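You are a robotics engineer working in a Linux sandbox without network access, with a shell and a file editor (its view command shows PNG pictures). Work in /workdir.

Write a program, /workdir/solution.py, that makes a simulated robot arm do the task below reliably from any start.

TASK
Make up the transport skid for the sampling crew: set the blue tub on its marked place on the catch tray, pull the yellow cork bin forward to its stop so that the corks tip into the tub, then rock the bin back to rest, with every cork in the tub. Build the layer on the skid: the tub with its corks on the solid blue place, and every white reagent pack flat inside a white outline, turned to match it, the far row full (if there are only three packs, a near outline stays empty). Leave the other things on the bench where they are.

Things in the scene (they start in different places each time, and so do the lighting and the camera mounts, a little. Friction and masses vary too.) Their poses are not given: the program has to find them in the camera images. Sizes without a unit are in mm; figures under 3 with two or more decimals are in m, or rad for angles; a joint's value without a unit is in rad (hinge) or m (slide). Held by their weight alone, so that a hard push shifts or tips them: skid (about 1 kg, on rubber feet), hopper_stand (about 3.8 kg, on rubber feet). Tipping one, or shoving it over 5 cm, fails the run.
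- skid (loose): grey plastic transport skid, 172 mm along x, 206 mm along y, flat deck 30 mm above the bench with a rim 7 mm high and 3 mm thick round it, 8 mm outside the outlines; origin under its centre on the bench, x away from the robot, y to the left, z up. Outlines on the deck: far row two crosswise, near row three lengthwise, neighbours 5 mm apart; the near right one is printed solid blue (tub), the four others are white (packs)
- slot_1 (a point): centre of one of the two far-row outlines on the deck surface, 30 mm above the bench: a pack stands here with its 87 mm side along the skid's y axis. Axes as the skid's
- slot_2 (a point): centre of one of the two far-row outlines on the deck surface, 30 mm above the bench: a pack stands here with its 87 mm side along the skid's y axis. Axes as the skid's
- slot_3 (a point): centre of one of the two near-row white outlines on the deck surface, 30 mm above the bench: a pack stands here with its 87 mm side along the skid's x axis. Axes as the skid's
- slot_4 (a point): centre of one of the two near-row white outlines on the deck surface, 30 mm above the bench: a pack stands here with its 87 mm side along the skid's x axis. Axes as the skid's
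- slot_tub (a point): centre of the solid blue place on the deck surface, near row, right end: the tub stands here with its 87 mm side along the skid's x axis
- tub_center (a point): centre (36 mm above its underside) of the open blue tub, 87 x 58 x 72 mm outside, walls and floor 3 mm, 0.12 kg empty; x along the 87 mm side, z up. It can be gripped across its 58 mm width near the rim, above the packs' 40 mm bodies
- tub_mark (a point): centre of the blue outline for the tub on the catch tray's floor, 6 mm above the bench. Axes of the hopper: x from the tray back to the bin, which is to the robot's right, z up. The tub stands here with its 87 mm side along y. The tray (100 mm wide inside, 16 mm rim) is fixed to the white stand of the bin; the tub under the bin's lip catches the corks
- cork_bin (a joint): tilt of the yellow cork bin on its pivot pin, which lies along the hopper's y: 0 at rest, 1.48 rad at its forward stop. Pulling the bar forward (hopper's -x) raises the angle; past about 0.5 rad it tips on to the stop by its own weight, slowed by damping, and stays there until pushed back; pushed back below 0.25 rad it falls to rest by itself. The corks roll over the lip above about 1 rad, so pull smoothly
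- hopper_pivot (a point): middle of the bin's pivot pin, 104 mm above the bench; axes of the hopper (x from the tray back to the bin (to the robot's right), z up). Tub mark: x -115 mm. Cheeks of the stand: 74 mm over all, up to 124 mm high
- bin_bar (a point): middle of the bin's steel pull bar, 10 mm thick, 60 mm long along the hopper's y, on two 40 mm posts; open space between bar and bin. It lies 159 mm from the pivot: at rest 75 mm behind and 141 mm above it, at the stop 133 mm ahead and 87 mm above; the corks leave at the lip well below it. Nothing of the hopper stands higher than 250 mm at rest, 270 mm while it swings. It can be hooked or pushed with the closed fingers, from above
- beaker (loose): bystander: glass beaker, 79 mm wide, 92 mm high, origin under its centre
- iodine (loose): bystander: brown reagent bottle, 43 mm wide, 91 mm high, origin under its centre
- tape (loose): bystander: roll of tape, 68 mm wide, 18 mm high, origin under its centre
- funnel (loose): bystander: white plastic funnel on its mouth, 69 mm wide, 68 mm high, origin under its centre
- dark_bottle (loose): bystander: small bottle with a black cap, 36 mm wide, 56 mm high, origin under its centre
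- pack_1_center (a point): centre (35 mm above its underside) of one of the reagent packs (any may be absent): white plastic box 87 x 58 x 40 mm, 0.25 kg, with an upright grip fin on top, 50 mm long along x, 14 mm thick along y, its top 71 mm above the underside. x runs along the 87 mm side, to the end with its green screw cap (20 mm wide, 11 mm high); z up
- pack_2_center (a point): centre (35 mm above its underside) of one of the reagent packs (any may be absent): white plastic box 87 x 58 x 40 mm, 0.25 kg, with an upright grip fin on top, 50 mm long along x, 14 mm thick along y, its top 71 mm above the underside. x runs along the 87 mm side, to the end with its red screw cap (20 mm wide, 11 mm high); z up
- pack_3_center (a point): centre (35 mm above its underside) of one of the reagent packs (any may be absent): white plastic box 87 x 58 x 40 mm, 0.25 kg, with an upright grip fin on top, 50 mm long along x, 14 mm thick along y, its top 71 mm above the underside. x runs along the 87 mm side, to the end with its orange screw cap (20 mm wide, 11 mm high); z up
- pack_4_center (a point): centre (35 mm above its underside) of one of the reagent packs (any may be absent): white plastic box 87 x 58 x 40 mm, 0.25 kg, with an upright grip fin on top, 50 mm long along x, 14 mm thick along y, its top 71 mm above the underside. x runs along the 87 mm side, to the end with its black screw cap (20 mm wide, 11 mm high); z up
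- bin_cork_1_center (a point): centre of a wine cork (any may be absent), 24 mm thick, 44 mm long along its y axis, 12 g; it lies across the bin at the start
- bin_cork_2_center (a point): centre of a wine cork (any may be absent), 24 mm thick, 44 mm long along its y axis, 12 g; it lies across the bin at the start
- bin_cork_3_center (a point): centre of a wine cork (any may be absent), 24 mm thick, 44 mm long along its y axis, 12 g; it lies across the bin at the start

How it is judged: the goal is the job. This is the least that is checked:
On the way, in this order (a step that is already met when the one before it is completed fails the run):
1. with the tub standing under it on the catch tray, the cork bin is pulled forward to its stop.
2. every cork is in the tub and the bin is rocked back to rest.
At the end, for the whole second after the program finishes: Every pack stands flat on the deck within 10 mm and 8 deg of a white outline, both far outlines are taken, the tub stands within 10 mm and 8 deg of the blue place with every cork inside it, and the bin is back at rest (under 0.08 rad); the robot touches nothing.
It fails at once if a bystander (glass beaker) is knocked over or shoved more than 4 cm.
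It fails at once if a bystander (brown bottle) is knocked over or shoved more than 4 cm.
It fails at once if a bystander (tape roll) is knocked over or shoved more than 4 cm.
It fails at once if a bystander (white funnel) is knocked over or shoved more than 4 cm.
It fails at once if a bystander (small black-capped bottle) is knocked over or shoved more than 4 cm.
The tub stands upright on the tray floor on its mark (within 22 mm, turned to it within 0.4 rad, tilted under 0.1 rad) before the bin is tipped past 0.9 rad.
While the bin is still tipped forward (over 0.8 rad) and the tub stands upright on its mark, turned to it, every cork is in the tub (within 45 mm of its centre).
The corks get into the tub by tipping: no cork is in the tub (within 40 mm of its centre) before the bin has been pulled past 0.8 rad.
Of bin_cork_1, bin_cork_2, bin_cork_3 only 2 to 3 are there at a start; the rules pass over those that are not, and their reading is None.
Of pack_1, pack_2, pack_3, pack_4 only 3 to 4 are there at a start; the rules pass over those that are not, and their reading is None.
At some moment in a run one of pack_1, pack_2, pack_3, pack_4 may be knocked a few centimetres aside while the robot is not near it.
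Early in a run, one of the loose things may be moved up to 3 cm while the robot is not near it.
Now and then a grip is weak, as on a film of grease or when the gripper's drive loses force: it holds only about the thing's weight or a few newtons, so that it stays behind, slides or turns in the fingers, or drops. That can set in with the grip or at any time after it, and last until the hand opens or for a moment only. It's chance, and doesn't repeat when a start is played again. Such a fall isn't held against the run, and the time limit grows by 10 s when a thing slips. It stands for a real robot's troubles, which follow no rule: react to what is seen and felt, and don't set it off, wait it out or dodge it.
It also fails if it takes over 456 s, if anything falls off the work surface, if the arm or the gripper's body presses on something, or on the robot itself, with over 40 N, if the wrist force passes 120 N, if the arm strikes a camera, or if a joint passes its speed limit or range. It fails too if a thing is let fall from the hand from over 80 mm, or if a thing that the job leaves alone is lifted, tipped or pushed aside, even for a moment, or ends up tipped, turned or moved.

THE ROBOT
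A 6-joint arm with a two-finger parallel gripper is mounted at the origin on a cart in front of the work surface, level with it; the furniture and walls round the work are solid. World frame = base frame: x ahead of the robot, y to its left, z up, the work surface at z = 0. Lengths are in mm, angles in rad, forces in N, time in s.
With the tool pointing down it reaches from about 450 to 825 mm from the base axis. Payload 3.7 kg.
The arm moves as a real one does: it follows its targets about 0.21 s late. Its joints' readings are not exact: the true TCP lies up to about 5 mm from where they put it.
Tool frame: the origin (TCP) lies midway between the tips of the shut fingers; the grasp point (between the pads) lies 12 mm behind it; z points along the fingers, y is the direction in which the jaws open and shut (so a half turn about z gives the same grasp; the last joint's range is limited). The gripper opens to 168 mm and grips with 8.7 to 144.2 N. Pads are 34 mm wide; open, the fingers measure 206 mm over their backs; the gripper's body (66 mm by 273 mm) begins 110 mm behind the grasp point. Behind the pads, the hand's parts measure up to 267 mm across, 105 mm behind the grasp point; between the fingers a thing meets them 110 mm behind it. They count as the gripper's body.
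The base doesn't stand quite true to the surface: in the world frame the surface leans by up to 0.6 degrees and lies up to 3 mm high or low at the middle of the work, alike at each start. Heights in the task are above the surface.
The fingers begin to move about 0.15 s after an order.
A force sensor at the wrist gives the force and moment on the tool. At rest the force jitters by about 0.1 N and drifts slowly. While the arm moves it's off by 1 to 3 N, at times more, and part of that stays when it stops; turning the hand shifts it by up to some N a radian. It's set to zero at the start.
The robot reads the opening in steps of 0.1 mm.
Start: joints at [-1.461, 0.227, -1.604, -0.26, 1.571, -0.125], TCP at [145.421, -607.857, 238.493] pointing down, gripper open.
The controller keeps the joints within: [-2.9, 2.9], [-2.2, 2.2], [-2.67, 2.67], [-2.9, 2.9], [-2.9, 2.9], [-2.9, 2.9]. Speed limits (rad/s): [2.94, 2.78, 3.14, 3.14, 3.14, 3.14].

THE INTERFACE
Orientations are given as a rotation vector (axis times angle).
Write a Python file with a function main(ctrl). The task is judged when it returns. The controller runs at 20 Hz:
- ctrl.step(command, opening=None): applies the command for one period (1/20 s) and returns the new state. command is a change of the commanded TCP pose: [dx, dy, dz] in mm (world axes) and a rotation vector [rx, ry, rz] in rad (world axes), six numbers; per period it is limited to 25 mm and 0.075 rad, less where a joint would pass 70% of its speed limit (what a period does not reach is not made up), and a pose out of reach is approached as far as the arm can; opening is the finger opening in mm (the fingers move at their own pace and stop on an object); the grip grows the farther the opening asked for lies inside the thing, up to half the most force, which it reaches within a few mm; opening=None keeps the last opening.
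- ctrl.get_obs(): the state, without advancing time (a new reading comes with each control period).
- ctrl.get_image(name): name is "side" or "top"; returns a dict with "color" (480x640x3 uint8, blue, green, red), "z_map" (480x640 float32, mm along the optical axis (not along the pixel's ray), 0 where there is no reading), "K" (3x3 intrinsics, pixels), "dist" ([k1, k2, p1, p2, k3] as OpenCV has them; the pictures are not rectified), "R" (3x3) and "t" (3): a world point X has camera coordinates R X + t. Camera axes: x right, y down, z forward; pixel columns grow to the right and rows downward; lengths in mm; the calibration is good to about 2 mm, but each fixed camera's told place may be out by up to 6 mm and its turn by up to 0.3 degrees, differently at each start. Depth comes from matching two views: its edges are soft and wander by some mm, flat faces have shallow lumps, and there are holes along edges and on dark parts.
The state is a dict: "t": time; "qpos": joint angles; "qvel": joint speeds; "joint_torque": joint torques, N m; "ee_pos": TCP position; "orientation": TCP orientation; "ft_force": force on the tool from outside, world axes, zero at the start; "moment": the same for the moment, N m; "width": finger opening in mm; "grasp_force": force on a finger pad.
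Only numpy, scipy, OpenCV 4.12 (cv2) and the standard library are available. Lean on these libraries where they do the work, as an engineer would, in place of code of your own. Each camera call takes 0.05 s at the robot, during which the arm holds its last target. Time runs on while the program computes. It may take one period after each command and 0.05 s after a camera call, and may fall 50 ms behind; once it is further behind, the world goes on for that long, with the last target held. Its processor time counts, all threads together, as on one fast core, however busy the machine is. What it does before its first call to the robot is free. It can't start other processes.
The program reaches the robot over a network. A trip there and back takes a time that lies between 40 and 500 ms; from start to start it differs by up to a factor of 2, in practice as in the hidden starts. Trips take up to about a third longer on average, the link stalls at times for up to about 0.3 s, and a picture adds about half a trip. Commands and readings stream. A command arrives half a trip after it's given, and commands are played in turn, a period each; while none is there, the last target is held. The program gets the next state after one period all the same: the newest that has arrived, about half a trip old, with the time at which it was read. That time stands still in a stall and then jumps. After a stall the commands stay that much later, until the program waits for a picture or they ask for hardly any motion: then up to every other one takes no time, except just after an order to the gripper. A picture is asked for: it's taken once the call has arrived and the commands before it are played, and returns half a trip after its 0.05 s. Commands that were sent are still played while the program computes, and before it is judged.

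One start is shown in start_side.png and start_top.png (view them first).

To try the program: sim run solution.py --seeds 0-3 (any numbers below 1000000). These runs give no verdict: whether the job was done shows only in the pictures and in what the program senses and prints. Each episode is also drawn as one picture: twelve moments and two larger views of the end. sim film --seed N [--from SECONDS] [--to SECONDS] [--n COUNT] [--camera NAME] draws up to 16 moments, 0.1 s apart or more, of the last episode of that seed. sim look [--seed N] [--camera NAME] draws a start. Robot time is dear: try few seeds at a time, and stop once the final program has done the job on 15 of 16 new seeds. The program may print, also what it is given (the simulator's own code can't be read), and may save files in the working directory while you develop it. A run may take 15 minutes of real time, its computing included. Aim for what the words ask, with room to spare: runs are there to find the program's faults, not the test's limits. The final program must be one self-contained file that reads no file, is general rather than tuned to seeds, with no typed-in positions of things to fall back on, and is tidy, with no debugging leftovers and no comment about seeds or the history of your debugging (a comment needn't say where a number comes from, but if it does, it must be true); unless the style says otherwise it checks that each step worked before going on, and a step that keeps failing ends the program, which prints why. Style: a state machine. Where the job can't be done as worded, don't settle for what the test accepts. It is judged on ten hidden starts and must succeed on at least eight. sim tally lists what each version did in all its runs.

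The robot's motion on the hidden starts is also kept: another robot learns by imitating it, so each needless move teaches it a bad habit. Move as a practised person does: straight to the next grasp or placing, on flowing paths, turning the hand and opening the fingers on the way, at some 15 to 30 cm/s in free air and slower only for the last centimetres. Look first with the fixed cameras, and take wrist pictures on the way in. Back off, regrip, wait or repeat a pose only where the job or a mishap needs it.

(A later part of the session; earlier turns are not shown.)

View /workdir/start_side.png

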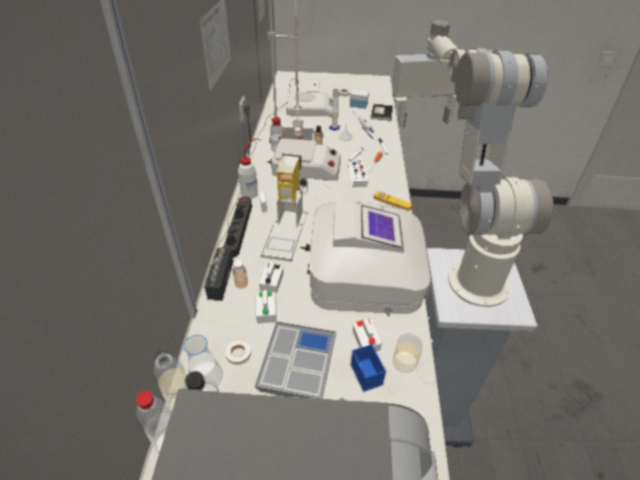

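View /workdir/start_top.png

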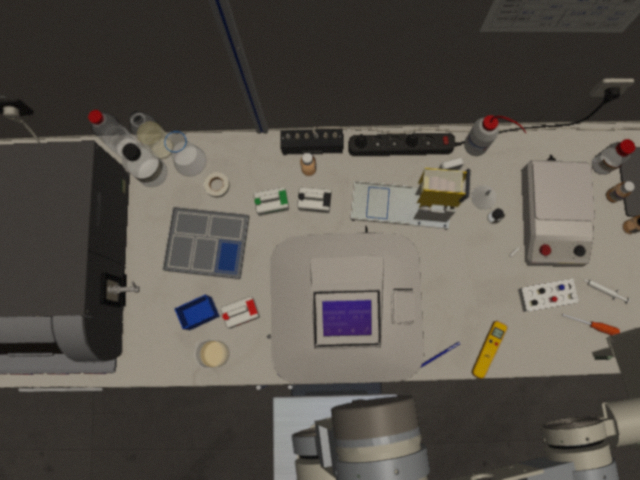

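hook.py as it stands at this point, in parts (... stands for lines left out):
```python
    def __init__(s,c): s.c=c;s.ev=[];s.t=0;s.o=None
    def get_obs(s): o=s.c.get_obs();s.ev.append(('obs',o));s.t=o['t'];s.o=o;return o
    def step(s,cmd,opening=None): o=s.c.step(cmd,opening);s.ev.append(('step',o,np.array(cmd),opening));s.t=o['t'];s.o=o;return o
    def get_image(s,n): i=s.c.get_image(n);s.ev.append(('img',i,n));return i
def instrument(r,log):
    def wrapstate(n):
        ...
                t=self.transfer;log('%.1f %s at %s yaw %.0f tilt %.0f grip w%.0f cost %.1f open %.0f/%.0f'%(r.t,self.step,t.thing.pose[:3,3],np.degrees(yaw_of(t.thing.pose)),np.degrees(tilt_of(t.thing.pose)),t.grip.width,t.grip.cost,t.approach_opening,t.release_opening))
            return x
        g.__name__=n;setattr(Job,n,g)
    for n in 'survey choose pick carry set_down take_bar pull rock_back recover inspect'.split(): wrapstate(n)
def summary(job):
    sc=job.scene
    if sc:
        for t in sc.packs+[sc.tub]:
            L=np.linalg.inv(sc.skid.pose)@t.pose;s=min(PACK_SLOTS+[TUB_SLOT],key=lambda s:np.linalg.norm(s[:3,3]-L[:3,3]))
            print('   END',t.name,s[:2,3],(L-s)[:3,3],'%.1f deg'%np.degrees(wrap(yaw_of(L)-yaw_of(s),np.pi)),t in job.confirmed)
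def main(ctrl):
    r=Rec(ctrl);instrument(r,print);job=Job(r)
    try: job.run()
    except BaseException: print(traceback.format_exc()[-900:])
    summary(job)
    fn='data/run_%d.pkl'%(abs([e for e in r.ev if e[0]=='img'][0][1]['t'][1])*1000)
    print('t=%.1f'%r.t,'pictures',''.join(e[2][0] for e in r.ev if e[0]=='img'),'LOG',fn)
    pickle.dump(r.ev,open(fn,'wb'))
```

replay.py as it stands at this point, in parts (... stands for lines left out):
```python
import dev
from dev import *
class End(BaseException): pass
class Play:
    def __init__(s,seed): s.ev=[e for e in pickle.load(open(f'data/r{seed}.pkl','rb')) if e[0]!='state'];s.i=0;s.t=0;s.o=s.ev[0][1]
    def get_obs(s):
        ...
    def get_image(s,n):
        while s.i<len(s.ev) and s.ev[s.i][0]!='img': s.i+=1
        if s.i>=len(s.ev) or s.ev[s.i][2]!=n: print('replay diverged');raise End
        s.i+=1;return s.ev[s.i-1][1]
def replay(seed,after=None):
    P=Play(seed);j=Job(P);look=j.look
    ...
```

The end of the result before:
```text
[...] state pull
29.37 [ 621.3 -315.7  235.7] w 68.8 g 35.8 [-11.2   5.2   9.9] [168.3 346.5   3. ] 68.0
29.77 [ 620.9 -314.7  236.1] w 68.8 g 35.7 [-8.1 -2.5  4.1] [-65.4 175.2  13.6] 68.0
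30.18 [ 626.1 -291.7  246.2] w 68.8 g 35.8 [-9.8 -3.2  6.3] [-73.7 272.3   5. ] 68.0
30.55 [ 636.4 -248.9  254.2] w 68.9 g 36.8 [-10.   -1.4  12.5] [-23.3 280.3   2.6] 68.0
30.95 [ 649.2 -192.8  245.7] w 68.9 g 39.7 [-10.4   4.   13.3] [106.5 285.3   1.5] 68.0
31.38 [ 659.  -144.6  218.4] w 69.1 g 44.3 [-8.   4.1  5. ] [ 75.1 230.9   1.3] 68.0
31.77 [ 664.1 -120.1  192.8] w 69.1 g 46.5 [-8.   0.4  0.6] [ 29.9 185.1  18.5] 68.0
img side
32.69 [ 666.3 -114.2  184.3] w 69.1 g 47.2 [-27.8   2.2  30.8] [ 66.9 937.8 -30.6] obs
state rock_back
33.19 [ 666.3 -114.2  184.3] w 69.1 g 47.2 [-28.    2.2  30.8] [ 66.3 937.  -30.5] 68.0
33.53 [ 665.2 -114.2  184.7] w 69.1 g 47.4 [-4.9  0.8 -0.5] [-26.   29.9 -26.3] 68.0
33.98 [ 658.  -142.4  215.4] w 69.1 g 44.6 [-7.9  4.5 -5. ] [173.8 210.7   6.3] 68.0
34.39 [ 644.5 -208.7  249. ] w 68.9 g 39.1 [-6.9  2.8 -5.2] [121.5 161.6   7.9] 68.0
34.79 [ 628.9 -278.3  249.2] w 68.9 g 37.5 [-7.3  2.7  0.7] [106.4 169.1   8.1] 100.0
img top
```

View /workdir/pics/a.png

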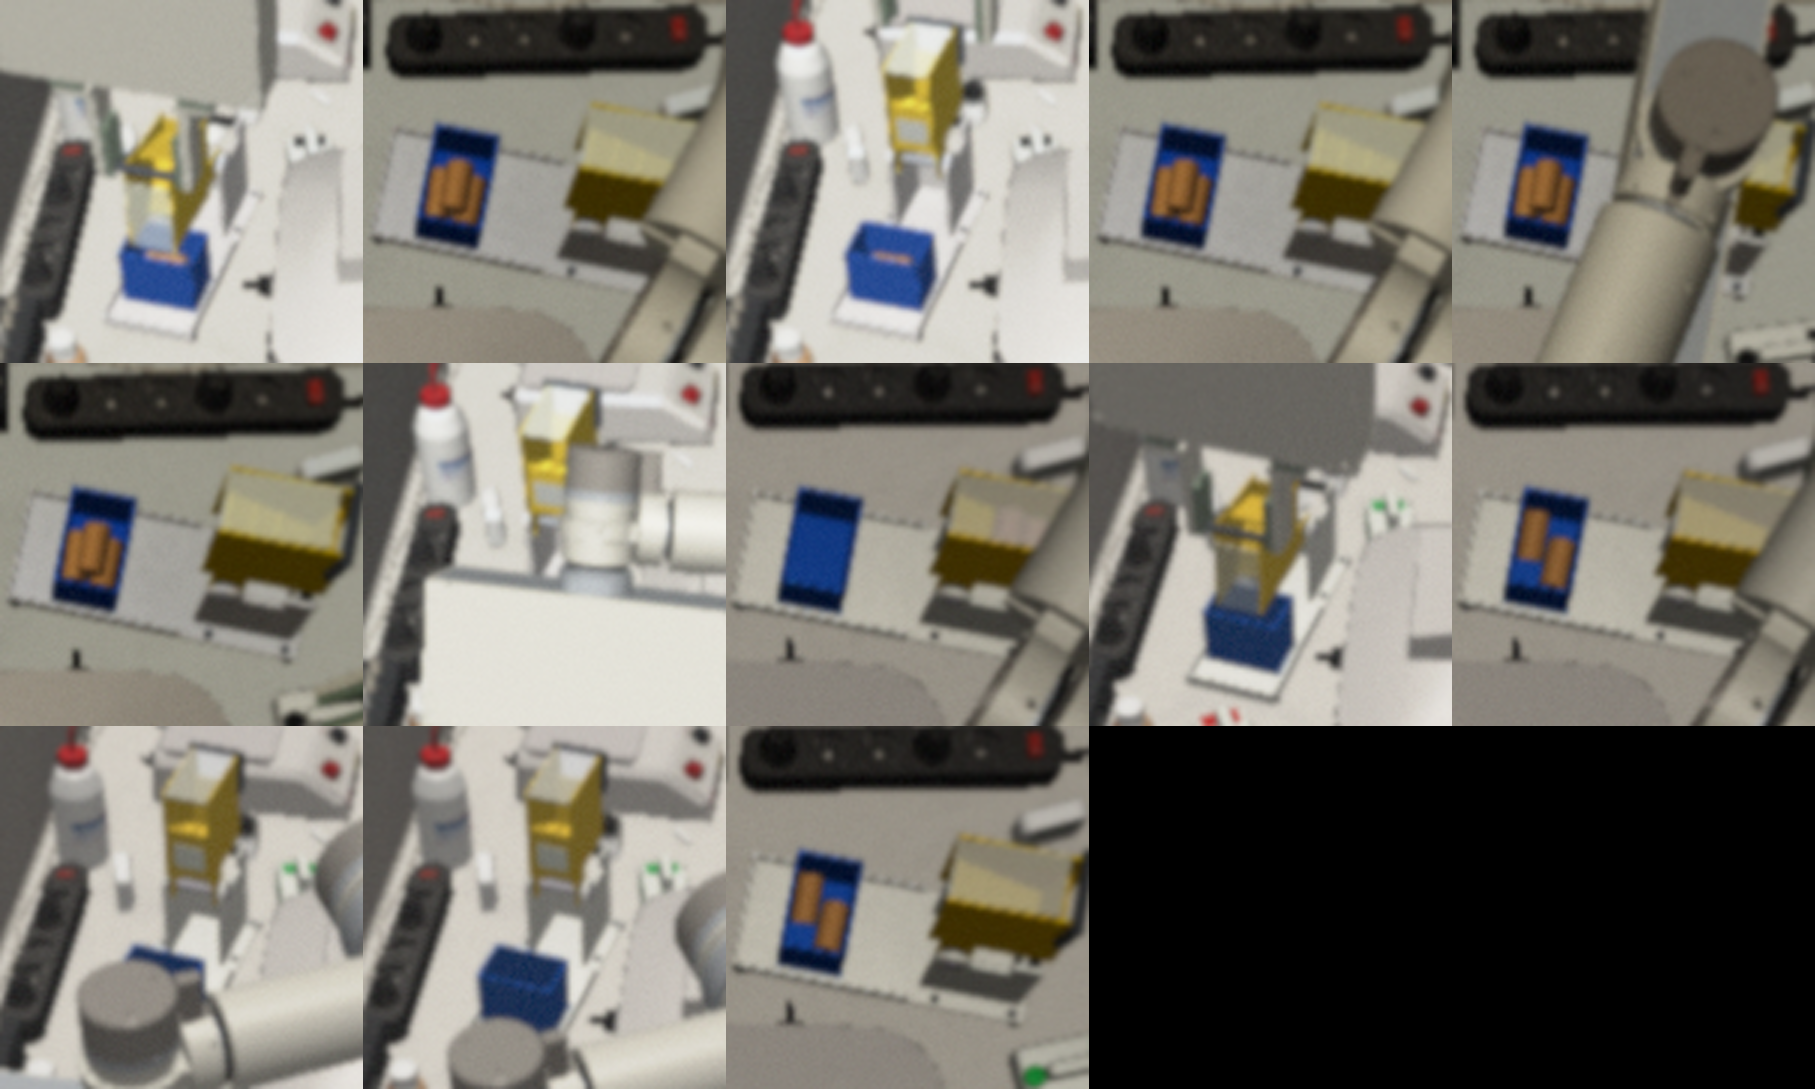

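```bash
cd /workdir; cat > t11a.py <<'E'
from replay import *
import io,contextlib
out=[]
def after(j,t):
    for v in j.views:
        for th in j.scene.things[2:]:
            if j.transfer and th is j.transfer.thing and j.robot.state['grasp_force']>1 and 'bin' not in j.step: continue
            out.append((seed,t,th.name,th.pose.copy(),v))
for seed in '23':
    with contextlib.redirect_stdout(io.StringIO()): j=replay(seed,after)
pickle.dump(out,open('data/cases.pkl','wb'))
E
python3 t11a.py
python3 - <<'E'
from ed import edit
edit('c',('''        edge = shares.max(axis=1) < 0.99
''','''        edge = shares.max(axis=1) < 0.99
        weight = weight / (1 + self.OUTLINE * (1 - shares.sum(axis=1)))
'''),("    DEPTH_NOISE = 4.0 ","    OUTLINE = 0\n    DW = 20\n    DEPTH_NOISE = 4.0 "),("weight / (20 * self.DEPTH","weight / (self.DW * self.DEPTH"))
E
cat > t11.py <<'E'
from dev import *
import collections
C=pickle.load(open('data/cases.pkl','rb'))
def tub(i,rim,fz):
    f=sheet(rectangle(LENGTH,WIDTH),TUB_HEIGHT,'floor') if rim else []
    return Shape(sheet(rectangle(LENGTH, WIDTH), fz, "floor")+walls(rectangle(LENGTH-i,WIDTH-i)[::-1],fz,TUB_HEIGHT,"inside")+walls(rectangle(LENGTH,WIDTH),0,TUB_HEIGHT,"outside")
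      +([x for s in(1,-1) for x in sheet(rectangle(LENGTH,3,y=s*27.5),72,'rim')+sheet(rectangle(3,WIDTH,x=s*42),72,'rim')] if rim else []))
def ev(p):
    Comparison.OUTLINE,Comparison.DW=p[:2];G=collections.defaultdict(list);rg=np.random.default_rng(0);T=tub(*p[2:])
    for s,t,n,P,v in C:
        f=fit(T if n=='tub' else PACK,nudge(P,rg.normal(size=6)*(2,2,0,0,0,.03)),[v],blurs=(1.5,0))
        if f.visible>.45 and (n=='tub' or f.solid>.6): G[s,n,int(round(P[2,3])),s=='3' and n[0]=='o' and (t>35)+(t>46)].append((*f.pose[:2,3],np.degrees(yaw_of(f.pose)),v.name=='top'))
    E=collections.defaultdict(list)
    for k,a in G.items():
        a=np.array(a)
        if len(a)>1:
            for r in a: E[k[1]=='tub',k[2]].append(r[:3]-np.median(a[:,:3],0))
    return str(p)+''.join('\n   %s rms %s max %s'%(k,np.sqrt(np.mean(np.square(e),0)),np.abs(e).max(0)) for k,e in sorted(E.items()))
from multiprocessing import Pool
print('\n'.join(Pool(4).map(ev,[(0,20,2,0,3),(10,20,6,1,3),(0,300,6,1,3),(10,300,6,1,3),(40,60,6,1,3)],1)))
E
python3 t11.py
```

```text
(0, 20, 2, 0, 3)
   (False, 0) rms [0.44 0.46 0.47] max [1.41 1.23 1.4 ]
   (False, 30) rms [0.84 0.64 1.18] max [2.85 1.55 6.4 ]
   (True, 0) rms [1.4  0.21 0.81] max [2.13 0.28 1.08]
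   (True, 6) rms [0.72 1.38 1.93] max [2.43 4.67 6.86]
(10, 20, 6, 1, 3)
   (False, 0) rms [0.47 0.66 0.53] max [1.18 1.86 1.23]
   (False, 30) rms [0.29 0.67 0.42] max [0.97 1.52 1.01]
   (True, 0) rms [0.53 0.28 1.18] max [0.76 0.51 1.85]
   (True, 6) rms [0.37 0.93 1.61] max [1.13 3.09 6.41]
(0, 300, 6, 1, 3)
   (False, 0) rms [0.44 0.5  0.49] max [1.41 1.3  1.41]
   (False, 30) rms [0.86 0.66 1.2 ] max [2.91 1.58 6.46]
   (True, 0) rms [1.14 0.38 1.24] max [1.8  0.65 1.89]
   (True, 6) rms [0.5  1.98 1.73] max [1.56 4.73 6.34]
(10, 300, 6, 1, 3)
   (False, 0) rms [0.48 0.7  0.55] max [1.18 2.12 1.26]
   (False, 30) rms [0.3  0.66 0.45] max [1.05 1.63 1.2 ]
   (True, 0) rms [0.49 0.1  1.29] max [0.76 0.14 2.02]
   (True, 6) rms [0.44 1.6  1.58] max [1.14 3.67 6.44]
(40, 60, 6, 1, 3)
   (False, 0) rms [0.5  0.82 0.64] max [1.15 2.46 1.73]
   (False, 30) rms [0.16 0.67 0.56] max [0.38 1.49 1.24]
   (True, 0) rms [0.28 0.06 1.2 ] max [0.44 0.08 1.87]
   (True, 6) rms [1.12 1.09 2.54] max [ 4.89  3.54 10.6 ]
```

```bash
cd /workdir; python3 - <<'E'
from ed import edit
edit('b',("TUB = Shape(","BIN = Shape",'''TUB = Shape(tub_faces())
CORK = Shape(prism(rectangle(CORK_LENGTH, CORK_THICKNESS), 0, CORK_THICKNESS, "cork"))
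'''),("SKID = Shape(skid",'''def tub_faces():
    outer, inner = rectangle(LENGTH, WIDTH), rectangle(LENGTH - 6, WIDTH - 6)
    faces = (sheet(outer, 3, "floor") + walls(inner[::-1], 3, TUB_HEIGHT, "inside")
             + walls(outer, 0, TUB_HEIGHT, "outside") + sheet(outer[::-1], 0, "under"))
    for i in range(4):
        faces += sheet(np.array([outer[i - 1], outer[i], inner[i], inner[i - 1]]), TUB_HEIGHT, "rim")
    return faces


SKID = Shape(skid'''),("TUB_HEIGHT = 72.0\n","TUB_HEIGHT = 72.0\nCORK_LENGTH, CORK_THICKNESS = 44.0, 24.0\n"))
edit('c',("    OUTLINE = 0\n    DW = 20\n",""),("self.DW *","20 *"),
("        weight = weight / (1 + self.OUTLINE * (1 - shares.sum(axis=1)))\n","        weight = weight / (1 + 8 * (1 - shares.sum(axis=1)))        # the backdrop is only a guess\n"),
('''    axes = np.kron(np.eye(2), axes)
    guess, stiffness = frame, axes @ np.diag(1 / np.square(slack)) @ axes.T
''','''    guess, stiffness = frame, np.diag(1 / np.square(slack))
'''),("axes=np.eye(3), ",""),("along and about the given axes","along and about each axis"),
("PINCHED = ","\n\n",""),("0.5, 0.5, 0.5)\n\n\n\n","0.5, 0.5, 0.5)\n\n\n"),
("MIN_VISIBLE, MIN_VISIBLE_HELD = 0.45, 0.15      #","MIN_VISIBLE = 0.3                               #"))
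edit('d',('''found, min_visible=MIN_VISIBLE):
        return found.visible > min_visible and found.misfit < self.MAX_MISFIT and found.solid >= self.MIN_SOLID
''','''found):
        return found.visible > MIN_VISIBLE and found.misfit < self.MAX_MISFIT and found.solid >= self.MIN_SOLID

    def seen_clearly(self, found, views):
        """Whether a fit is good enough to correct the pose by a millimetre or two."""
        return found.visible > 0.83
'''),("0.55, 0.7, 4.0","0.62, 0.6, 4.0"),
("class Thing:",'''def grips_all_round(height):
    """Grips on the body from any side, for a thing that has fallen over."""
    return [Grip(width, (0, 0, height), yaw + flip, lean)
            for width, yaw in ((WIDTH, 0), (LENGTH, np.pi / 2))
            for lean in np.radians(np.arange(-180, 180, 15)) for flip in (0, np.pi)]


class Thing:'''),
("range(-20, 21, 10), 5))\n","range(-40, 41, 10), 5))\n    BODY_GRIPS = grips_all_round(24)\n"),
("range(-30, 31, 15), 0.5))\n","range(-30, 31, 15), 0.5))\n    BODY_GRIPS = grips_all_round(40) + grips_from_above(WIDTH, TUB_HEIGHT - 16, 0, range(-30, 31, 15), 0)\n"),
("    def is_blocked_by",'''    def seen_clearly(self, found, views):
        return found.visible > 0.45 and all(view.name == "top" for view in views)

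    def is_blocked_by'''),
("class Skid(Thing):",'''class Cork(Thing):
    """A cork that lies outside the tub."""

    GRIPS = BODY_GRIPS = grips_from_above(CORK_THICKNESS, 6, 0, range(-40, 41, 10), 0)

    def __init__(self, patch, height):
        super().__init__("stray cork", CORK, "orange", [], ())
        centre, axes = cv2.PCACompute(patch[:, :2].copy(), None)
        self.pose = level_pose(*centre[0], height, np.arctan2(*axes[0, ::-1]))


class Skid(Thing):'''),
('''WIDTH / 2, 1), axis=1)
''','''WIDTH / 2, 1), axis=1)

    def seen_clearly(self, found, views):
        return found.visible > 0.6 or np.linalg.norm((found.pose - self.pose)[:3, 3]) > 3
'''),
("    def see_angle(",'''    def cork_tint(self, view):
        """How much redder than the rest the reddest part of the bin's clear lid looks; None if it is hidden."""
        lid = apply(self.bin_pose(0.0), grid(np.arange(-12, 52, 2), np.arange(-22, 22, 2), [143]))
        if np.mean(np.abs(view.seen_beyond(lid)) < 15) < 0.9:
            return None
        _, green, red = cv2.blur(view.colour, (3, 3))[view.index(view.project(lid)[0])].T + 1.0
        return np.ptp(np.percentile(red / green, (30, 93)))

    def see_angle('''))
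edit('e',("def robot_balls","class HeightMap",'''def robot_mask(view, q, margin):
    """The pixels of a view's camera that the arm and the gripper's body cover at the joint angles q."""
    shoulder, elbow, forearm_end, link_start, wrist = arm_chain(q)
    outward = (link_start - forearm_end) / WRIST_OFFSET
    tool = forward_kinematics(q)
    links = [((0, 0, 0), shoulder, 130), (shoulder + 80 * outward, elbow + 80 * outward, 130),
             (elbow, forearm_end, 50), (forearm_end - 30 * outward, link_start - 30 * outward, 68),
             (link_start, wrist, 38), (*apply(tool, [(0, 0, -360), (0, 0, -270)]), 38)]
    mask = np.zeros(view.depth.shape, np.uint8)
    for start, end, radius in links:
        pixels, depth = view.project([start, end])
        cv2.line(mask, *pixels.astype(int).tolist(), 1, int(2 * view.K[0, 0] * (radius + margin) / depth.min()))
    half = np.array(HAND_SIZE) / 2 + margin + 3
    body = grid((-half[0], half[0]), (-half[1], half[1]), (HAND_FRONT + margin, HAND_BACK - margin))
    cv2.fillConvexPoly(mask, cv2.convexHull(view.project(apply(tool, body))[0].astype(np.int32)), 1)
    return mask > 0


'''),
("        if thing.accepts(found):\n","        return thing.accepts(found)",'''        if thing.accepts(found):
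            change = twist_between(thing.pose, found.pose)
            if thing.seen_clearly(found, views) or np.linalg.norm(change * (1, 1, 1, 25, 25, 25)) > 6 or thing.lost:
                thing.pose, thing.lost = found.pose, False
        elif found.visible > 0.7 or (exposures.get("top", 0) > 0.95 and thing is not self.skid):
            thing.lost = True
'''),
("        views = [view for view in views if self.exposure(view.name, thing, view.q) > MIN_VISIBLE]\n",'''        exposures = {view.name: self.exposure(view.name, thing, view.q) for view in views}
        views = [view for view in views if exposures[view.name] > 0.5]
'''),
("    def offset(",'''    def see_corks(self, view):
        """Note, from above, any cork that is still in the bin or lies about."""
        first = self.first_views[view.name]
        tint, full = self.hopper.cork_tint(view), self.hopper.cork_tint(first)
        if tint is not None and full is not None:
            self.corks_in_bin = tint > 0.7 * full
            print('   tint %.3f %.3f'%(tint,full)) #DBG
        self.stray_corks = []
        for patch in view.blobs("orange", 50, 450):
            centre = patch.mean(axis=0, keepdims=True)
            height = self.support(centre[0])
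            if (8 < centre[0, 2] - height < 32 and np.nanmedian(first.seen_beyond(patch)) != 0
                    and not any(thing.contains(centre, 3)[0] for thing in [self.tub] + self.packs)
                    and first.mask("orange")[first.index(first.project(patch)[0])].mean() < 0.3):
                self.stray_corks.append(Cork(patch, height))

    def free_spots(self, thing):
        """A few clear places on the bench, near a thing, to stand it on."""
        spots = grid(np.arange(360, 720, 20), np.arange(-420, 421, 20), [0], np.arange(4) * np.pi / 4)
        frames = pose(spots[:, :3], spots[:, 3:] * (0, 0, 1))
        footprint = grid(np.linspace(-0.5, 0.5, 5) * LENGTH, np.linspace(-0.5, 0.5, 4) * WIDTH, [15])
        frames = frames[self.height_map(without=thing).lift_needed(apply(frames, footprint)) < 0]
        distance = np.linalg.norm((frames - thing.pose)[:, :2, 3], axis=1)
        return frames[np.argsort(distance)[:200:5]]

    def offset('''.replace(" and np.nanmedian(first.seen_beyond(patch)) != 0","")),
("        self.complete =","        self.corks_in_bin, self.stray_corks = True, []\n        self.complete ="),
("    def offset(","    def roomiest",'''    def stands_at(self, thing, place):
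        """Whether a thing stands on a place, either way round."""
        corners = np.c_[rectangle(LENGTH, WIDTH), np.zeros(4)]
        worst = min(np.linalg.norm(apply(thing.pose, corners) - apply(place, sign * corners), axis=1).max()
                    for sign in (1, -1))
        return worst < 7.5 and abs(wrap(yaw_of(thing.pose) - yaw_of(place), np.pi)) < np.radians(5)

    def gaps(self, thing, frames):
        """The gap to each of the other packs and the tub (rows) if the thing stood at each pose (columns)."""
        corners = np.c_[rectangle(LENGTH, WIDTH), np.zeros(4)]
        result = []
        for other in [self.tub] + self.packs:
            if other is not thing:
                spots = [apply(np.linalg.inv(frames) @ other.pose, other.shape.vertices)]
                if tilt_of(other.pose) < 0.05:
                    spots.append(apply(np.linalg.inv(other.pose) @ frames, corners))
                result.append(np.max([np.maximum(s.min(axis=1), -s.max(axis=1))[:, :2] - (LENGTH / 2, WIDTH / 2)
                                      for s in spots], axis=(0, 2)))
        return np.array(result)

'''),
("        shifts = grid(np.arange(-4, 4.5","        return frames[cost",'''        shifts = grid(np.arange(-4, 4.5, 0.5), np.arange(-4, 4.5, 0.5), [0])
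        shifts = shifts[np.linalg.norm(shifts, axis=1) <= 4.5]
        frames = self.skid.pose @ pose(shifts) @ slot
        cost = np.linalg.norm(shifts, axis=1) + 2 * np.sum(np.maximum(4.5 - self.gaps(thing, frames), 0) ** 2, axis=0)
'''))
edit('f',("    if frames is None:\n        raise StepFailed(\"there is no free path\")\n",""),
("    along = [0.0]\n","    samples = np.col",'''    along = [0.0]
    while along[-1] < knots[-1]:
        done = along[-1]
        # Slower at the top of the upright parts, so that the rounding stays within the headroom.
        to_corner = np.abs(done - np.array([knots[1] - HEADROOM / 2, knots[-2] + HEADROOM / 2]))[upright]
        speed = min(TRAVEL_SPEED, leave_speed + 5 * done, arrive_speed + 3.5 * (knots[-1] - done),
                    CORNER_SPEED + 8 * max(to_corner.min(initial=np.inf) - HEADROOM / 2, 0))
        along.append(done + speed * PERIOD)
'''),("    along = [0.0]\n","    upright = (np.abs(steps[[0, -1], 2]) > 1) & (np.linalg.norm(steps[[0, -1], :2], axis=1) < 1e-3) & (len(frames) > 2)\n    along = [0.0]\n"),
("SERVO_LAG = 0.06","CORNER_SPEED = 100.0\nSERVO_LAG = 0.06"),("HEADROOM = 22.0","HEADROOM = 24.0"),
("def box_points",'''class StepFailed(Exception):
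    """A step did not work; the machine looks at the scene again and retries."""


def box_points'''))
E
cat > src/g_job.py <<'E'
# --------------------------------------------------------------------------------------
# Choosing how to take a thing to a place
# --------------------------------------------------------------------------------------

class Transfer:
    """One thing, one grip and one place; place() gives the place's pose as it is now best known."""

    def __init__(self, thing, grip, place, turn, approach_opening, release_opening):
        self.thing, self.grip, self.place, self.turn = thing, grip, place, turn
        self.approach_opening, self.release_opening = approach_opening, release_opening
        self.in_hand = np.linalg.inv(grip.tool)

    def points(self):
        """The hand and its load, in the tool frame."""
        load = np.vstack([self.thing.shape.vertices, self.thing.probes])
        return np.vstack([hand_points(self.grip.width), apply(self.in_hand, load)])

    def tool_at_pick(self):
        return self.thing.pose @ self.grip.tool

    def tool_at_place(self):
        return self.place() @ self.turn @ self.grip.tool


def room_for_hand(heights, tool, openings):
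    """The widest of the openings at which the hand fits and a cost for how tight it is, or None."""
    if tool[2, 2] > -0.6 or abs(tool[2, 1]) > 0.42:
        return None
    body = heights.clearance(apply(tool, body_points(openings[0])))
    if body < 2:
        return None
    for opening in openings:
        fingers = heights.clearance(apply(tool, finger_points(opening)))
        if fingers >= 8 or (opening == openings[-1] and fingers >= 0):
            return opening, 0.04 * max(12 - body, 0) ** 2 + 0.1 * max(4 - fingers, 0)
    return None


def plan_transfer(scene, start, thing, grips, places, rank_cost):
    """The grip and place with room at both ends that lean and turn the hand least; None if there is none."""
    heights = scene.height_map(without=thing)
    targets = [place() for place in places]
    best, least = None, np.inf
    for grip in sorted(grips, key=lambda grip: grip.cost):
        if grip.cost >= least:
            break
        at_pick = thing.pose @ grip.tool
        gaps = (60, 36, 24, 14, 6) if grip.width == FIN_THICKNESS else (36, 24, 14, 6)
        pick = room_for_hand(heights, at_pick, grip.width + np.array(gaps))
        if pick is None:
            continue
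        pick_cost = grip.cost + pick[1] + 0.6 * turning(start, at_pick)
        for (rank, target), turn in product(enumerate(targets), pose(rotvec=[(0, 0, 0), (0, 0, np.pi)])):
            if pick_cost + rank * rank_cost >= least:
                break
            at_place = target @ turn @ grip.tool
            drop = room_for_hand(heights, at_place, grip.width + np.array((14, 9, 5)))
            cost = pick_cost + rank * rank_cost + drop[1] + 0.6 * turning(at_pick, at_place) if drop else np.inf
            if cost < least:
                transfer = Transfer(thing, grip, places[rank], turn, pick[0], drop[0])
                if (plan_arch(start, at_pick, hand_points(pick[0]), heights) is not None
                        and plan_arch(at_pick, at_place, transfer.points(), heights) is not None):
                    best, least = transfer, cost
    return best


def plan_set_aside(scene, start, thing, grips):
    """Stand a thing on a clear part of the bench. One that is upside down is first turned on its side."""
    rest = pose((0, 0, WIDTH / 2), (np.pi / 2, 0, 0)) if tilt_of(thing.pose) > 1.9 else pose()
    places = [partial(np.matmul, spot, rest) for spot in scene.free_spots(thing)]
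    return plan_transfer(scene, start, thing, grips, places, 0.1)


# --------------------------------------------------------------------------------------
# The job, as a state machine: each state is a method that returns the next state
# --------------------------------------------------------------------------------------

FINGER_SPEED, FINGER_DELAY, ARM_DELAY = 130.0, 0.15, 0.25
SQUEEZE = 3.0               # how far inside a thing the fingers are sent to carry it
LIGHT_SQUEEZE = 0.3         # the same, from the opening as read, for a grip that slides before it jams
FIRM_GRIP = 45.0            # N
OBSTRUCTED = 6.0            # N, upward on the wrist
HOVER = PACK_BODY - 3       # a load pauses this far over its place: just between its neighbours
LONG_WAY = 420.0            # on a longer way to a thing, it is looked at again before it is gripped
MAX_TRIES = 6


class Job:
    def __init__(self, ctrl):
        self.calibration = Calibration()
        self.robot = Robot(ctrl, self.calibration)
        self.scene = self.transfer = None
        self.views, self.confirmed = [], set()      # the latest look's pictures, and the things seen in them
        self.step, self.doubtful = "finding the things", []
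        self.failures, self.picks = Counter(), Counter()
        self.poured = self.approached = self.looked_in_vain = False

    def run(self):
        state = self.survey
        while state:
            try:
                state = state()
            except StepFailed as failure:
                print(f"Trouble with {self.step}: {failure}.")
                self.failures[self.step] += 1
                if self.failures[self.step] >= MAX_TRIES:
                    print(f"Stopped: {self.step} keeps failing.")
                    return
                state = self.recover if self.scene else self.survey

    # ---- sensing

    def look(self, needed, held=None, camera=None):
        """Take the picture that best shows the needed things, and the other one only if that isn't enough."""
        scene = self.scene
        names = sorted(CAMERAS, key=lambda name: (
            name != camera, -round(sum(scene.exposure(name, thing, self.robot.q) for thing in needed), 1)))
        tray_covered = scene.support(scene.tub.pose[:3, 3]) == TRAY_FLOOR
        watched = [thing for thing in scene.things if thing is not held and not (thing is scene.hopper and tray_covered)]
        self.views, self.confirmed = [], set()
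        for name in names:
            missing = [thing for thing in needed if thing in watched and thing not in self.confirmed
                       and scene.exposure(name, thing, self.robot.q) > 0.5]
            if self.views and not missing and not any(thing.lost for thing in watched):
                break
            self.views.append(self.robot.picture(name))
            self.calibration.see_hand(self.views[-1])
            for thing in watched:
                if thing not in self.confirmed and scene.update(thing, self.views):
                    self.confirmed.add(thing)
        if not any(thing.lost for thing in scene.things):
            scene.see_clutter(self.views)
            for view in self.views:
                if self.poured and view.name == "top":
                    scene.see_corks(view)

    def holds(self, width, force=0.0):
        """Whether something of this width keeps the fingers apart, with at least this force."""
        state = self.robot.state
        return state["grasp_force"] >= force and -2 < state["width"] - width < 3

    def gripped_off_centre(self):
        """Whether the pack in the fingers moved along them before they closed; both cameras must agree."""
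        pack, tool = self.transfer.thing, self.robot.tool
        found = fit(pack.shape, pack.pose, self.views, blurs=(1.5, 0.0))
        if found.visible < MIN_VISIBLE or (pack.accepts(found) and distance(found.pose, pack.pose) < 4):
            return False
        self.views += [self.robot.picture(name) for name in set(CAMERAS) - {view.name for view in self.views}]
        frames = pose(np.outer(np.arange(-40, 41, 2), np.cross(tool[:3, 1], (0, 0, 1)))) @ pack.pose
        scores = sum(pack.score(frames, view, view.mask(pack.colour)) for view in self.views)
        found = fit(pack.shape, frames[scores.argmax()], self.views, blurs=(1.5, 0.0))
        print('   offcentre',twist_between(pack.pose,found.pose),found.visible,found.misfit) #DBG
        if pack.accepts(found) and distance(found.pose, pack.pose) > 5:
            pack.pose = found.pose
            return True
        return False

    # ---- deciding

    def mark(self):
        return self.scene.hopper.pose @ level_pose(0, 0, TRAY_FLOOR, np.pi / 2)

    def tub_mouth(self):
        return self.scene.tub.pose @ pose((0, 0, TUB_HEIGHT - 2))

    def stands_in(self, thing, slot):
        return self.scene.stands_at(thing, self.scene.skid.pose @ slot)

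    def free_slots(self, slots):
        return [slot for slot in slots if not any(self.stands_in(pack, slot) for pack in self.scene.packs)]

    def pack_errands(self):
        """The packs still to be placed, each with its possible places: any astray on the skid, then right to left."""
        scene = self.scene
        free_far = self.free_slots(FAR_SLOTS)
        free = free_far or self.free_slots(NEAR_SLOTS if len(scene.packs) == len(PACK_SLOTS) else NEAR_SLOTS[::-1])
        loose = [pack for pack in scene.packs if not any(self.stands_in(pack, slot) for slot in PACK_SLOTS)]
        if free_far and not loose:
            loose = [pack for pack in scene.packs if any(self.stands_in(pack, slot) for slot in NEAR_SLOTS)]
        errands = []
        for pack in sorted(loose, key=lambda pack: (pack.pose[2, 3] < 8, np.arctan2(*pack.pose[1::-1, 3]))):
            own = [slot for slot in self.free_slots(PACK_SLOTS) if distance(pack.pose, scene.skid.pose @ slot) < 25]
            errands.append((pack, "the skid", [partial(scene.roomiest, pack, slot) for slot in own + free]))
        return errands

    def errands(self):
        """What may be moved next, in order of preference: (thing, name of the goal, places)."""
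        scene, tub = self.scene, self.scene.tub
        if not self.poured:
            # A pack goes before the tub if the hand passes it anyway, or if it crowds the tub's ends.
            first = [errand for errand in self.pack_errands()
                     if errand[0].pose[1, 3] < scene.hopper.pose[1, 3] or tub.is_blocked_by(errand[0])]
            return first + [(tub, "the tray", [self.mark])] + self.pack_errands()
        errands = self.pack_errands()
        if not errands and not self.stands_in(tub, TUB_SLOT):
            errands = [(tub, "the skid", [partial(scene.roomiest, tub, TUB_SLOT)])]
        if tilt_of(tub.pose) < 0.2:
            errands = [(cork, "the tub", [self.tub_mouth]) for cork in scene.stray_corks] + errands
        return errands

    # ---- moving

    def arch(self, target, points, **options):
        arch = plan_arch(self.robot.tool, target, points, self.scene.height_map(**options),
                         finger_points(self.robot.opening))
        if arch is None:
            raise StepFailed("there is no free path")
        return arch

    def reach(self, path, opening, close_to=None):
        """Take the empty hand along a path. The fingers are set on the way, and shut as the arm comes to rest."""
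        robot = self.robot
        frames = pace(path, 90, 150 if close_to is None else 40)
        settling = ARM_DELAY if close_to is None else ARM_DELAY + 0.25
        frames = np.concatenate([frames, np.repeat(frames[-1:], round(settling / PERIOD), axis=0)])
        clear = np.maximum.accumulate(frames[:, 2, 3] > min(frames[0, 2, 3] + 40, frames[:, 2, 3].max() - 1))
        openings = np.where(clear, opening, robot.opening)
        if close_to is not None:
            openings[-round((FINGER_DELAY + 0.1 + (opening - close_to) / FINGER_SPEED) / PERIOD):] = close_to
        self.confirmed = set()
        robot.follow(frames, openings)

    def stand_back(self, things, margin):
        """Take the hand to the nearest place from which the top camera sees all round the things."""
        robot, view, start = self.robot, self.scene.first_views["top"], self.robot.tool
        around = grid(np.linspace(-margin, margin, 5), np.linspace(-margin, margin, 5), [PACK_BODY])
        pixels = view.index(view.project(np.vstack([thing.pose[:3, 3] + around for thing in things]))[0])
        targets = pose(grid(np.arange(420, 661, 40), np.arange(-400, 401, 40), (170, 280)),
                       (0, 0, yaw_of(start))) @ pose(rotvec=(np.pi, 0, 0))
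        heights, points = self.scene.height_map(), hand_points(robot.opening)
        targets = targets[heights.lift_needed(apply(targets, points)) < -HEADROOM]
        for target in sorted(targets, key=partial(distance, start)):
            q = inverse_kinematics(target)
            if np.isfinite(q).all() and not robot_mask(view, q, 0)[pixels].any():
                arch = plan_arch(start, target, points, heights)
                if arch is not None:
                    self.reach(arch, robot.opening)
                    return

    def bar_tool(self, angle):
        """The tool pose that holds the bar by its ends, with the pads clear of the bin."""
        hopper, yaw = self.scene.hopper, yaw_of(self.robot.tool)
        tip = hopper.bar(angle) + hopper.pose[:3, :3] @ (6, 0, -9)
        return pose(tip, (0, 0, yaw + wrap(yaw_of(hopper.pose) - yaw, np.pi))) @ pose(rotvec=(np.pi, 0, 0))

    def swing(self, angle, speed):
        """Lead the bar along its arc, giving way to any force across it."""
        robot, hopper = self.robot, self.scene.hopper
        give = (robot.tool - self.bar_tool(hopper.angle))[:3, 3]
        for now in hopper.angle + (angle - hopper.angle) * ease(max(abs(angle - hopper.angle) / speed, 0.5)):
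            along = hopper.bin_pose(now)[:3, :3] @ np.cross(BAR, (0, 1, 0)) / np.linalg.norm(BAR)
            force = robot.state["ft_force"]
            give = np.clip(give + 0.006 * (force - along * (force @ along)), -2.5, 2.5)
            robot.follow(pose(give) @ self.bar_tool(now)[None])

    # ---- states

    def survey(self):
        self.views = [self.robot.picture(name) for name in CAMERAS]
        scene = Scene(self.views, self.calibration)
        if not scene.complete:
            raise StepFailed("the skid, the hopper, the tub and three packs are not all in sight")
        self.scene, self.confirmed = scene, set(scene.things)
        return self.choose

    def choose(self):
        """Work out from the scene what is to be done next."""
        scene, start = self.scene, self.robot.tool
        if any(thing.lost for thing in scene.things):
            return self.recover
        if self.poured and scene.corks_in_bin:
            self.step, self.poured = "tipping the bin", False
            raise StepFailed("a cork is still in the bin")
        if scene.hopper.angle > 0 or (not self.poured and scene.stands_at(scene.tub, self.mark())):
            self.step, self.doubtful = "tipping the bin", [scene.tub]
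            return self.take_bar
        errands = self.errands()
        if not errands:
            self.step, self.doubtful = "checking the layer", [scene.tub] + scene.packs
            return self.inspect
        for thing, goal, places in errands:
            if thing not in scene.stray_corks:
                places = [place for place in places if scene.gaps(thing, place()[None]).min() > 0.5]
            self.transfer = plan_transfer(scene, start, thing, thing.GRIPS, places, 2.0)
            if self.transfer:
                break
        else:
            thing, goal, _ = errands[0]
            self.transfer = plan_set_aside(scene, start, thing, thing.BODY_GRIPS + thing.GRIPS)
        self.step = f"taking the {thing.name} to {goal}"
        self.doubtful = [thing] if thing in scene.things else [scene.tub]
        if self.transfer is None:
            raise StepFailed("there is no room for the hand")
        settled = thing in scene.stray_corks or (thing is scene.tub and self.poured)
        fresh = thing in self.confirmed and distance(thing.pose, start) < LONG_WAY
        return self.pick if settled or fresh or self.approached else self.approach

    def approach(self):
        """Go as far along the way to the thing as leaves it in view, and see whether it is still there."""
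        transfer, thing = self.transfer, self.transfer.thing
        arch = self.arch(transfer.tool_at_pick(), hand_points(transfer.approach_opening))
        joints = self.calibration.joints(arch)
        last = next((index for index in range(len(arch) - 2, 1, -2)
                     if max(self.scene.exposure(name, thing, joints[index]) for name in CAMERAS) > 0.9), None)
        if last is None:
            return self.recover
        self.reach(arch[:last + 1], transfer.approach_opening)
        self.look([thing])
        self.approached = True
        return self.choose if thing in self.confirmed else self.recover

    def pick(self):
        scene, transfer, thing = self.scene, self.transfer, self.transfer.thing
        self.approached = False
        self.picks[self.step] += 1
        if self.picks[self.step] > MAX_TRIES:
            raise StepFailed("it does not stay in its place")
        opening = transfer.approach_opening
        self.reach(self.arch(transfer.tool_at_pick(), hand_points(opening)), opening, transfer.grip.width - SQUEEZE)
        neighbours = [other for other in scene.things if distance(other.pose, transfer.place()) < 110]
        self.look([thing] + neighbours, held=thing)
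        if not self.holds(transfer.grip.width, FIRM_GRIP):
            self.robot.hold(0.2)
        if not self.holds(transfer.grip.width, FIRM_GRIP):
            raise StepFailed("the fingers did not get a firm hold")
        if thing in scene.packs and self.gripped_off_centre():
            raise StepFailed("it had moved")
        if any(other.lost for other in scene.things) or (
                thing in scene.things and scene.gaps(thing, transfer.place()[None]).min() < 0):
            raise StepFailed("another thing has moved")
        nearly_there = distance(self.robot.tool, transfer.tool_at_place()) < 25 and tilt_of(thing.pose) < 0.03
        return self.shift if nearly_there and turning(self.robot.tool, transfer.tool_at_place()) < 0.3 else self.carry

    def shift(self):
        """Slip a thing that is only a little out of place across to it."""
        start, end = self.robot.tool, raised(self.transfer.tool_at_place(), 3)
        self.robot.follow(pace(np.array([start, raised(start, 3), end, end]), 20, 20))
        return self.set_down

    def carry(self):
        robot, scene, transfer, thing = self.robot, self.scene, self.transfer, self.transfer.thing
        arch = self.arch(raised(transfer.tool_at_place(), HOVER), transfer.points(), without=thing)
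        arrived = robot.follow(pace(arch, 50, 35), alarm=lambda: not self.holds(transfer.grip.width))
        if arrived:
            robot.hold(ARM_DELAY)
            thing.pose = transfer.place()
            upcoming = [errand[0] for errand in self.errands()[:1]]
            thing.pose = robot.tool @ transfer.in_hand
            self.look(upcoming, held=thing)
        if not (arrived and self.holds(transfer.grip.width)):
            spot = robot.state["ee_pos"]
            thing.pose, thing.lost = level_pose(*spot[:2], scene.support(spot), yaw_of(thing.pose)), True
            raise StepFailed("it slipped from the fingers")
        return self.back_out if robot.state["ft_force"][2] > OBSTRUCTED else self.set_down

    def back_out(self):
        """Something is in the load's way: stand the load aside, so that the scene can be looked at."""
        robot, thing = self.robot, self.transfer.thing
        print(f"Trouble with {self.step}: its place is obstructed.")
        self.picks[self.step] += 1
        thing.pose = raised(thing.pose, 50)
        above = raised(robot.tool, 50)
        transfer = plan_set_aside(self.scene, above, thing, [self.transfer.grip])
        if transfer is None or self.picks[self.step] > MAX_TRIES:
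            thing.lost = True
            raise StepFailed("there is nowhere else to put it")
        robot.follow(pace(np.array([robot.tool, above]), 50, 150))
        self.transfer = transfer
        return self.carry

    def set_down(self):
        """Lower the load, easing the grip in case it hangs lower than thought, and let go."""
        robot, transfer = self.robot, self.transfer
        start, end = robot.tool, raised(transfer.tool_at_place(), 0.3)
        shares = ease(0.3 + distance(start, end) / 75)
        frames = blend(start, end, shares)
        low = frames[:, 2, 3] - end[2, 3] < 20
        robot.follow(frames, np.where(low, robot.state["width"] - LIGHT_SQUEEZE, robot.opening))
        robot.hold(0.15)
        robot.hold(0.1, transfer.release_opening)
        transfer.thing.pose = transfer.place() @ transfer.turn
        if transfer.place == self.tub_mouth:
            self.scene.stray_corks = [cork for cork in self.scene.stray_corks if cork is not transfer.thing]
        return self.choose

    def take_bar(self):
        robot, scene, opening = self.robot, self.scene, BAR_LENGTH + 30
        self.reach(self.arch(self.bar_tool(scene.hopper.angle), hand_points(opening)), opening, BAR_LENGTH - 2)
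        self.look([scene.tub])
        if not self.holds(BAR_LENGTH - 0.5, 5):
            robot.hold(0.2)
        if not self.holds(BAR_LENGTH - 0.5, 5):
            raise StepFailed("the fingers did not get hold of the bar")
        if self.poured:
            return self.rock_back
        if scene.hopper.angle == 0 and not (scene.tub in self.confirmed and scene.stands_at(scene.tub, self.mark())):
            raise StepFailed("the tub is not on its mark")
        return self.pull

    def pull(self):
        hopper = self.scene.hopper
        self.swing(BIN_STOP, 0.6)
        self.robot.hold(ARM_DELAY)
        self.look([], held=self.scene.tub, camera="side")
        if hopper.see_angle(self.views) < BIN_STOP:
            raise StepFailed("the bin did not reach its stop")
        self.poured, self.scene.corks_in_bin = True, False
        if not self.holds(BAR_LENGTH - 0.5, 2):
            raise StepFailed("the bar slipped from the fingers")
        return self.rock_back

    def rock_back(self):
        self.swing(0.0, 0.8)
        self.robot.hold(ARM_DELAY, BAR_LENGTH + 30)
        self.look([self.scene.tub] + [errand[0] for errand in self.errands()[:1]])
        if self.scene.hopper.see_angle(self.views) > 0:
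            raise StepFailed("the bin did not come back to rest")
        return self.choose

    def recover(self):
        """Let go, and find what is in doubt; the arm moves aside only if it hides something."""
        robot, scene = self.robot, self.scene
        if robot.opening < robot.state["width"] + 1:
            robot.hold(ARM_DELAY, min(robot.state["width"] + 6, 160))
        doubtful = [thing for thing in scene.things if thing.lost or thing in self.doubtful]
        if not self.looked_in_vain:
            self.look(doubtful)
        if self.looked_in_vain or not self.confirmed.issuperset(doubtful):
            self.stand_back(doubtful, 130 if self.looked_in_vain else 60)
            self.look(doubtful)
        missing = [thing.name for thing in doubtful if thing not in self.confirmed]
        self.looked_in_vain = bool(missing)
        if missing:
            raise StepFailed("can't find the " + " or the ".join(missing))
        self.approached, self.doubtful = True, []
        return self.choose

    def inspect(self):
        """Withdraw, and check the whole layer from above."""
        layer = [self.scene.tub] + self.scene.packs
        self.stand_back(layer, 45)
        self.look(layer, camera="top")
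        if not self.confirmed.issuperset(layer):
            raise StepFailed("not all of it can be seen")
        if self.errands() or self.scene.corks_in_bin:
            return self.choose
        print("The skid is made up.")
        return None


def main(ctrl):
    Job(ctrl).run()
E
python3 - <<'E'
from ed import edit
edit('a',("from functools import cached_property, partial\n","from collections import Counter\nfrom functools import cached_property, partial\nfrom itertools import product\n"),
("def wrap(",'''def distance(first, second):
    return np.linalg.norm((first - second)[..., :3, 3], axis=-1)


def wrap('''))
edit('e',('''        distance = np.linalg.norm((frames - thing.pose)[:, :2, 3], axis=1)
        return frames[np.argsort(distance)[:200:5]]''','''        return frames[np.argsort(distance(frames, thing.pose))[:200:5]]'''),
('''    def find(self, thing, views):
        """Search the whole bench for a thing that has moved."""
''','''    def update(self, thing, views):
        """Follow a thing in new pictures, searching the whole bench if it has moved. True if it was seen."""
        if not thing.lost and self.track(thing, views):
            return True
        if not thing.lost:
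            return False
'''),(" > 6 or thing.lost:\n                thing.pose, thing.lost = found.pose, False"," > 6:\n                thing.pose = found.pose"),
("without=None, with_bin=True","without=None"),('''        if with_bin:
            solids.append(''','''        solids.append('''))
edit('d',("np.linalg.norm((found.pose - self.pose)[:3, 3]) > 3","distance(found.pose, self.pose) > 3"),
('''        self.angle = float(np.clip(angles[scores.argmax()], 0, BIN_STOP))
''','''        angle = angles[scores.argmax()]
        print('   bin angle %.2f'%angle) #DBG
        self.angle = 0.0 if angle < 0.12 else BIN_STOP if angle > BIN_STOP - 0.12 else angle
'''),('''from the depths."""''','''from the depths; close to either end, its weight holds it there."""'''))
edit('f',("alarm(self.state)","alarm()"),("alarm(state) goes","alarm() goes"))
s=open('hook.py').read()
s=s.replace("s.ev.append(('img',i,n))","s.ev.append(('img',dict(i),n))").replace("    pickle.dump(r.ev,","""    for e in r.ev:
        if e[0]=='img': e[1]['color']=cv2.imencode('.png',e[1]['color'])[1];e[1]['z_map']=cv2.imencode('.png',np.rint(np.clip(e[1]['z_map'],0,3000)*8).astype(np.uint16))[1]
    pickle.dump(r.ev,""").replace("pick carry","approach shift back_out pick carry")
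s=s.replace("    summary(job)\n","""    summary(job)
    st=None;pk={}
    for e in r.ev:
        if e[0]=='state' and e[1]!='choose': st=e[1]
        elif e[0] in('step','obs'):
            f=np.linalg.norm(e[1]['ft_force'])
            if f>pk.get(st,(0,))[0]: pk[st]=(f,e[1]['t'])
    print('   peaks',' '.join('%s %.0f@%.0f'%(k,*v) for k,v in pk.items() if v[0]>6))
""")
open('hook.py','w').write(s)
s=open('replay.py').read()
s=s.replace("s.i+=1;return s.ev[s.i-1][1]","s.i+=1;return decode(s.ev[s.i-1][1])").replace("class Play:","""def decode(i):
    if i['color'].ndim==3: return i
    return dict(i,color=cv2.imdecode(i['color'],1),z_map=cv2.imdecode(i['z_map'],-1).astype(np.float32)/8)
class Play:""")
open('replay.py','w').write(s)
E
cat > t12.py <<'E'
from dev import *
from util import load
C=pickle.load(open('data/cases.pkl','rb'));H={}
class Fake:
    def __init__(s,d): s.d=d
    def get_obs(s): return s.d['obs']
    def get_image(s,n): return s.d[n][0]
    def step(s,c,o=None): return s.d['obs']
for s in range(8):
    j=Job(Fake(load(s)));j.survey();H[str(s)]=j.scene.hopper;print(s,j.scene.hopper.cork_tint(j.views[0]),j.choose().__name__,j.step);j.scene.see_corks(j.views[0]);j.approach()
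    t=time.process_time();p=j.scene.packs[0];p.pose=p.pose@pose((0,20,29),(np.pi/2,0,0));T=plan_set_aside(j.scene,j.robot.tool,p,p.BODY_GRIPS);print('  aside',p.pose[:2,3],T and T.place()[:2,3],time.process_time()-t)
for s,t,n,P,v in C:
    if n=='red pack' and v.name=='top': print(s,t,H[s].cork_tint(v))
E
python3 t12.py
```

```text
0 0.03244377696241063 approach taking the tub to the tray
   tint 0.032 0.032
  aside [661.94 162.95] None 0.06919458100000009
1 0.04103027459455366 approach taking the black pack to the skid
   tint 0.041 0.041
  aside [345.15 235.8 ] None 0.10017868499999949
2 0.04092937988203427 approach taking the black pack to the skid
   tint 0.041 0.041
  aside [355.09 248.92] None 0.07155847199999954
3 0.04426781155720594 approach taking the green pack to the skid
   tint 0.044 0.044
  aside [ 500.91 -341.51] None 0.11354543000000028
4 0.0594130279169649 approach taking the tub to the tray
   tint 0.059 0.059
  aside [347.19 236.15] None 0.07208587199999883
5 0.05882352941176472 approach taking the orange pack to the skid
   tint 0.059 0.059
  aside [353.38 243.4 ] None 0.07297505200000032
6 0.04122343655130556 approach taking the tub to the tray
   tint 0.041 0.041
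  aside [340.99 350.68] None 0.11942998299999985
7 0.06694214876033078 approach taking the red pack to the skid
   tint 0.067 0.067
  aside [344.96 349.7 ] [ 400. -300.] 0.27250762099999903
2 11.4 0.039998483469821045
2 16.3583 0.04412641621943947
2 20.0 0.04255227079416257
2 24.175 None
2 30.4833 None
2 32.0 None
2 34.225 None
2 37.4583 0.027703984819734462
3 13.4333 0.04417266990562352
3 24.5417 0.04021950036381283
3 28.9 None
3 35.6 None
3 43.075 0.030838815789473673
3 45.125 0.031680161943319796
3 51.2167 0.03197916666666667
3 53.775 0.03126274989800071
3 58.7083 0.030838815789473673
```

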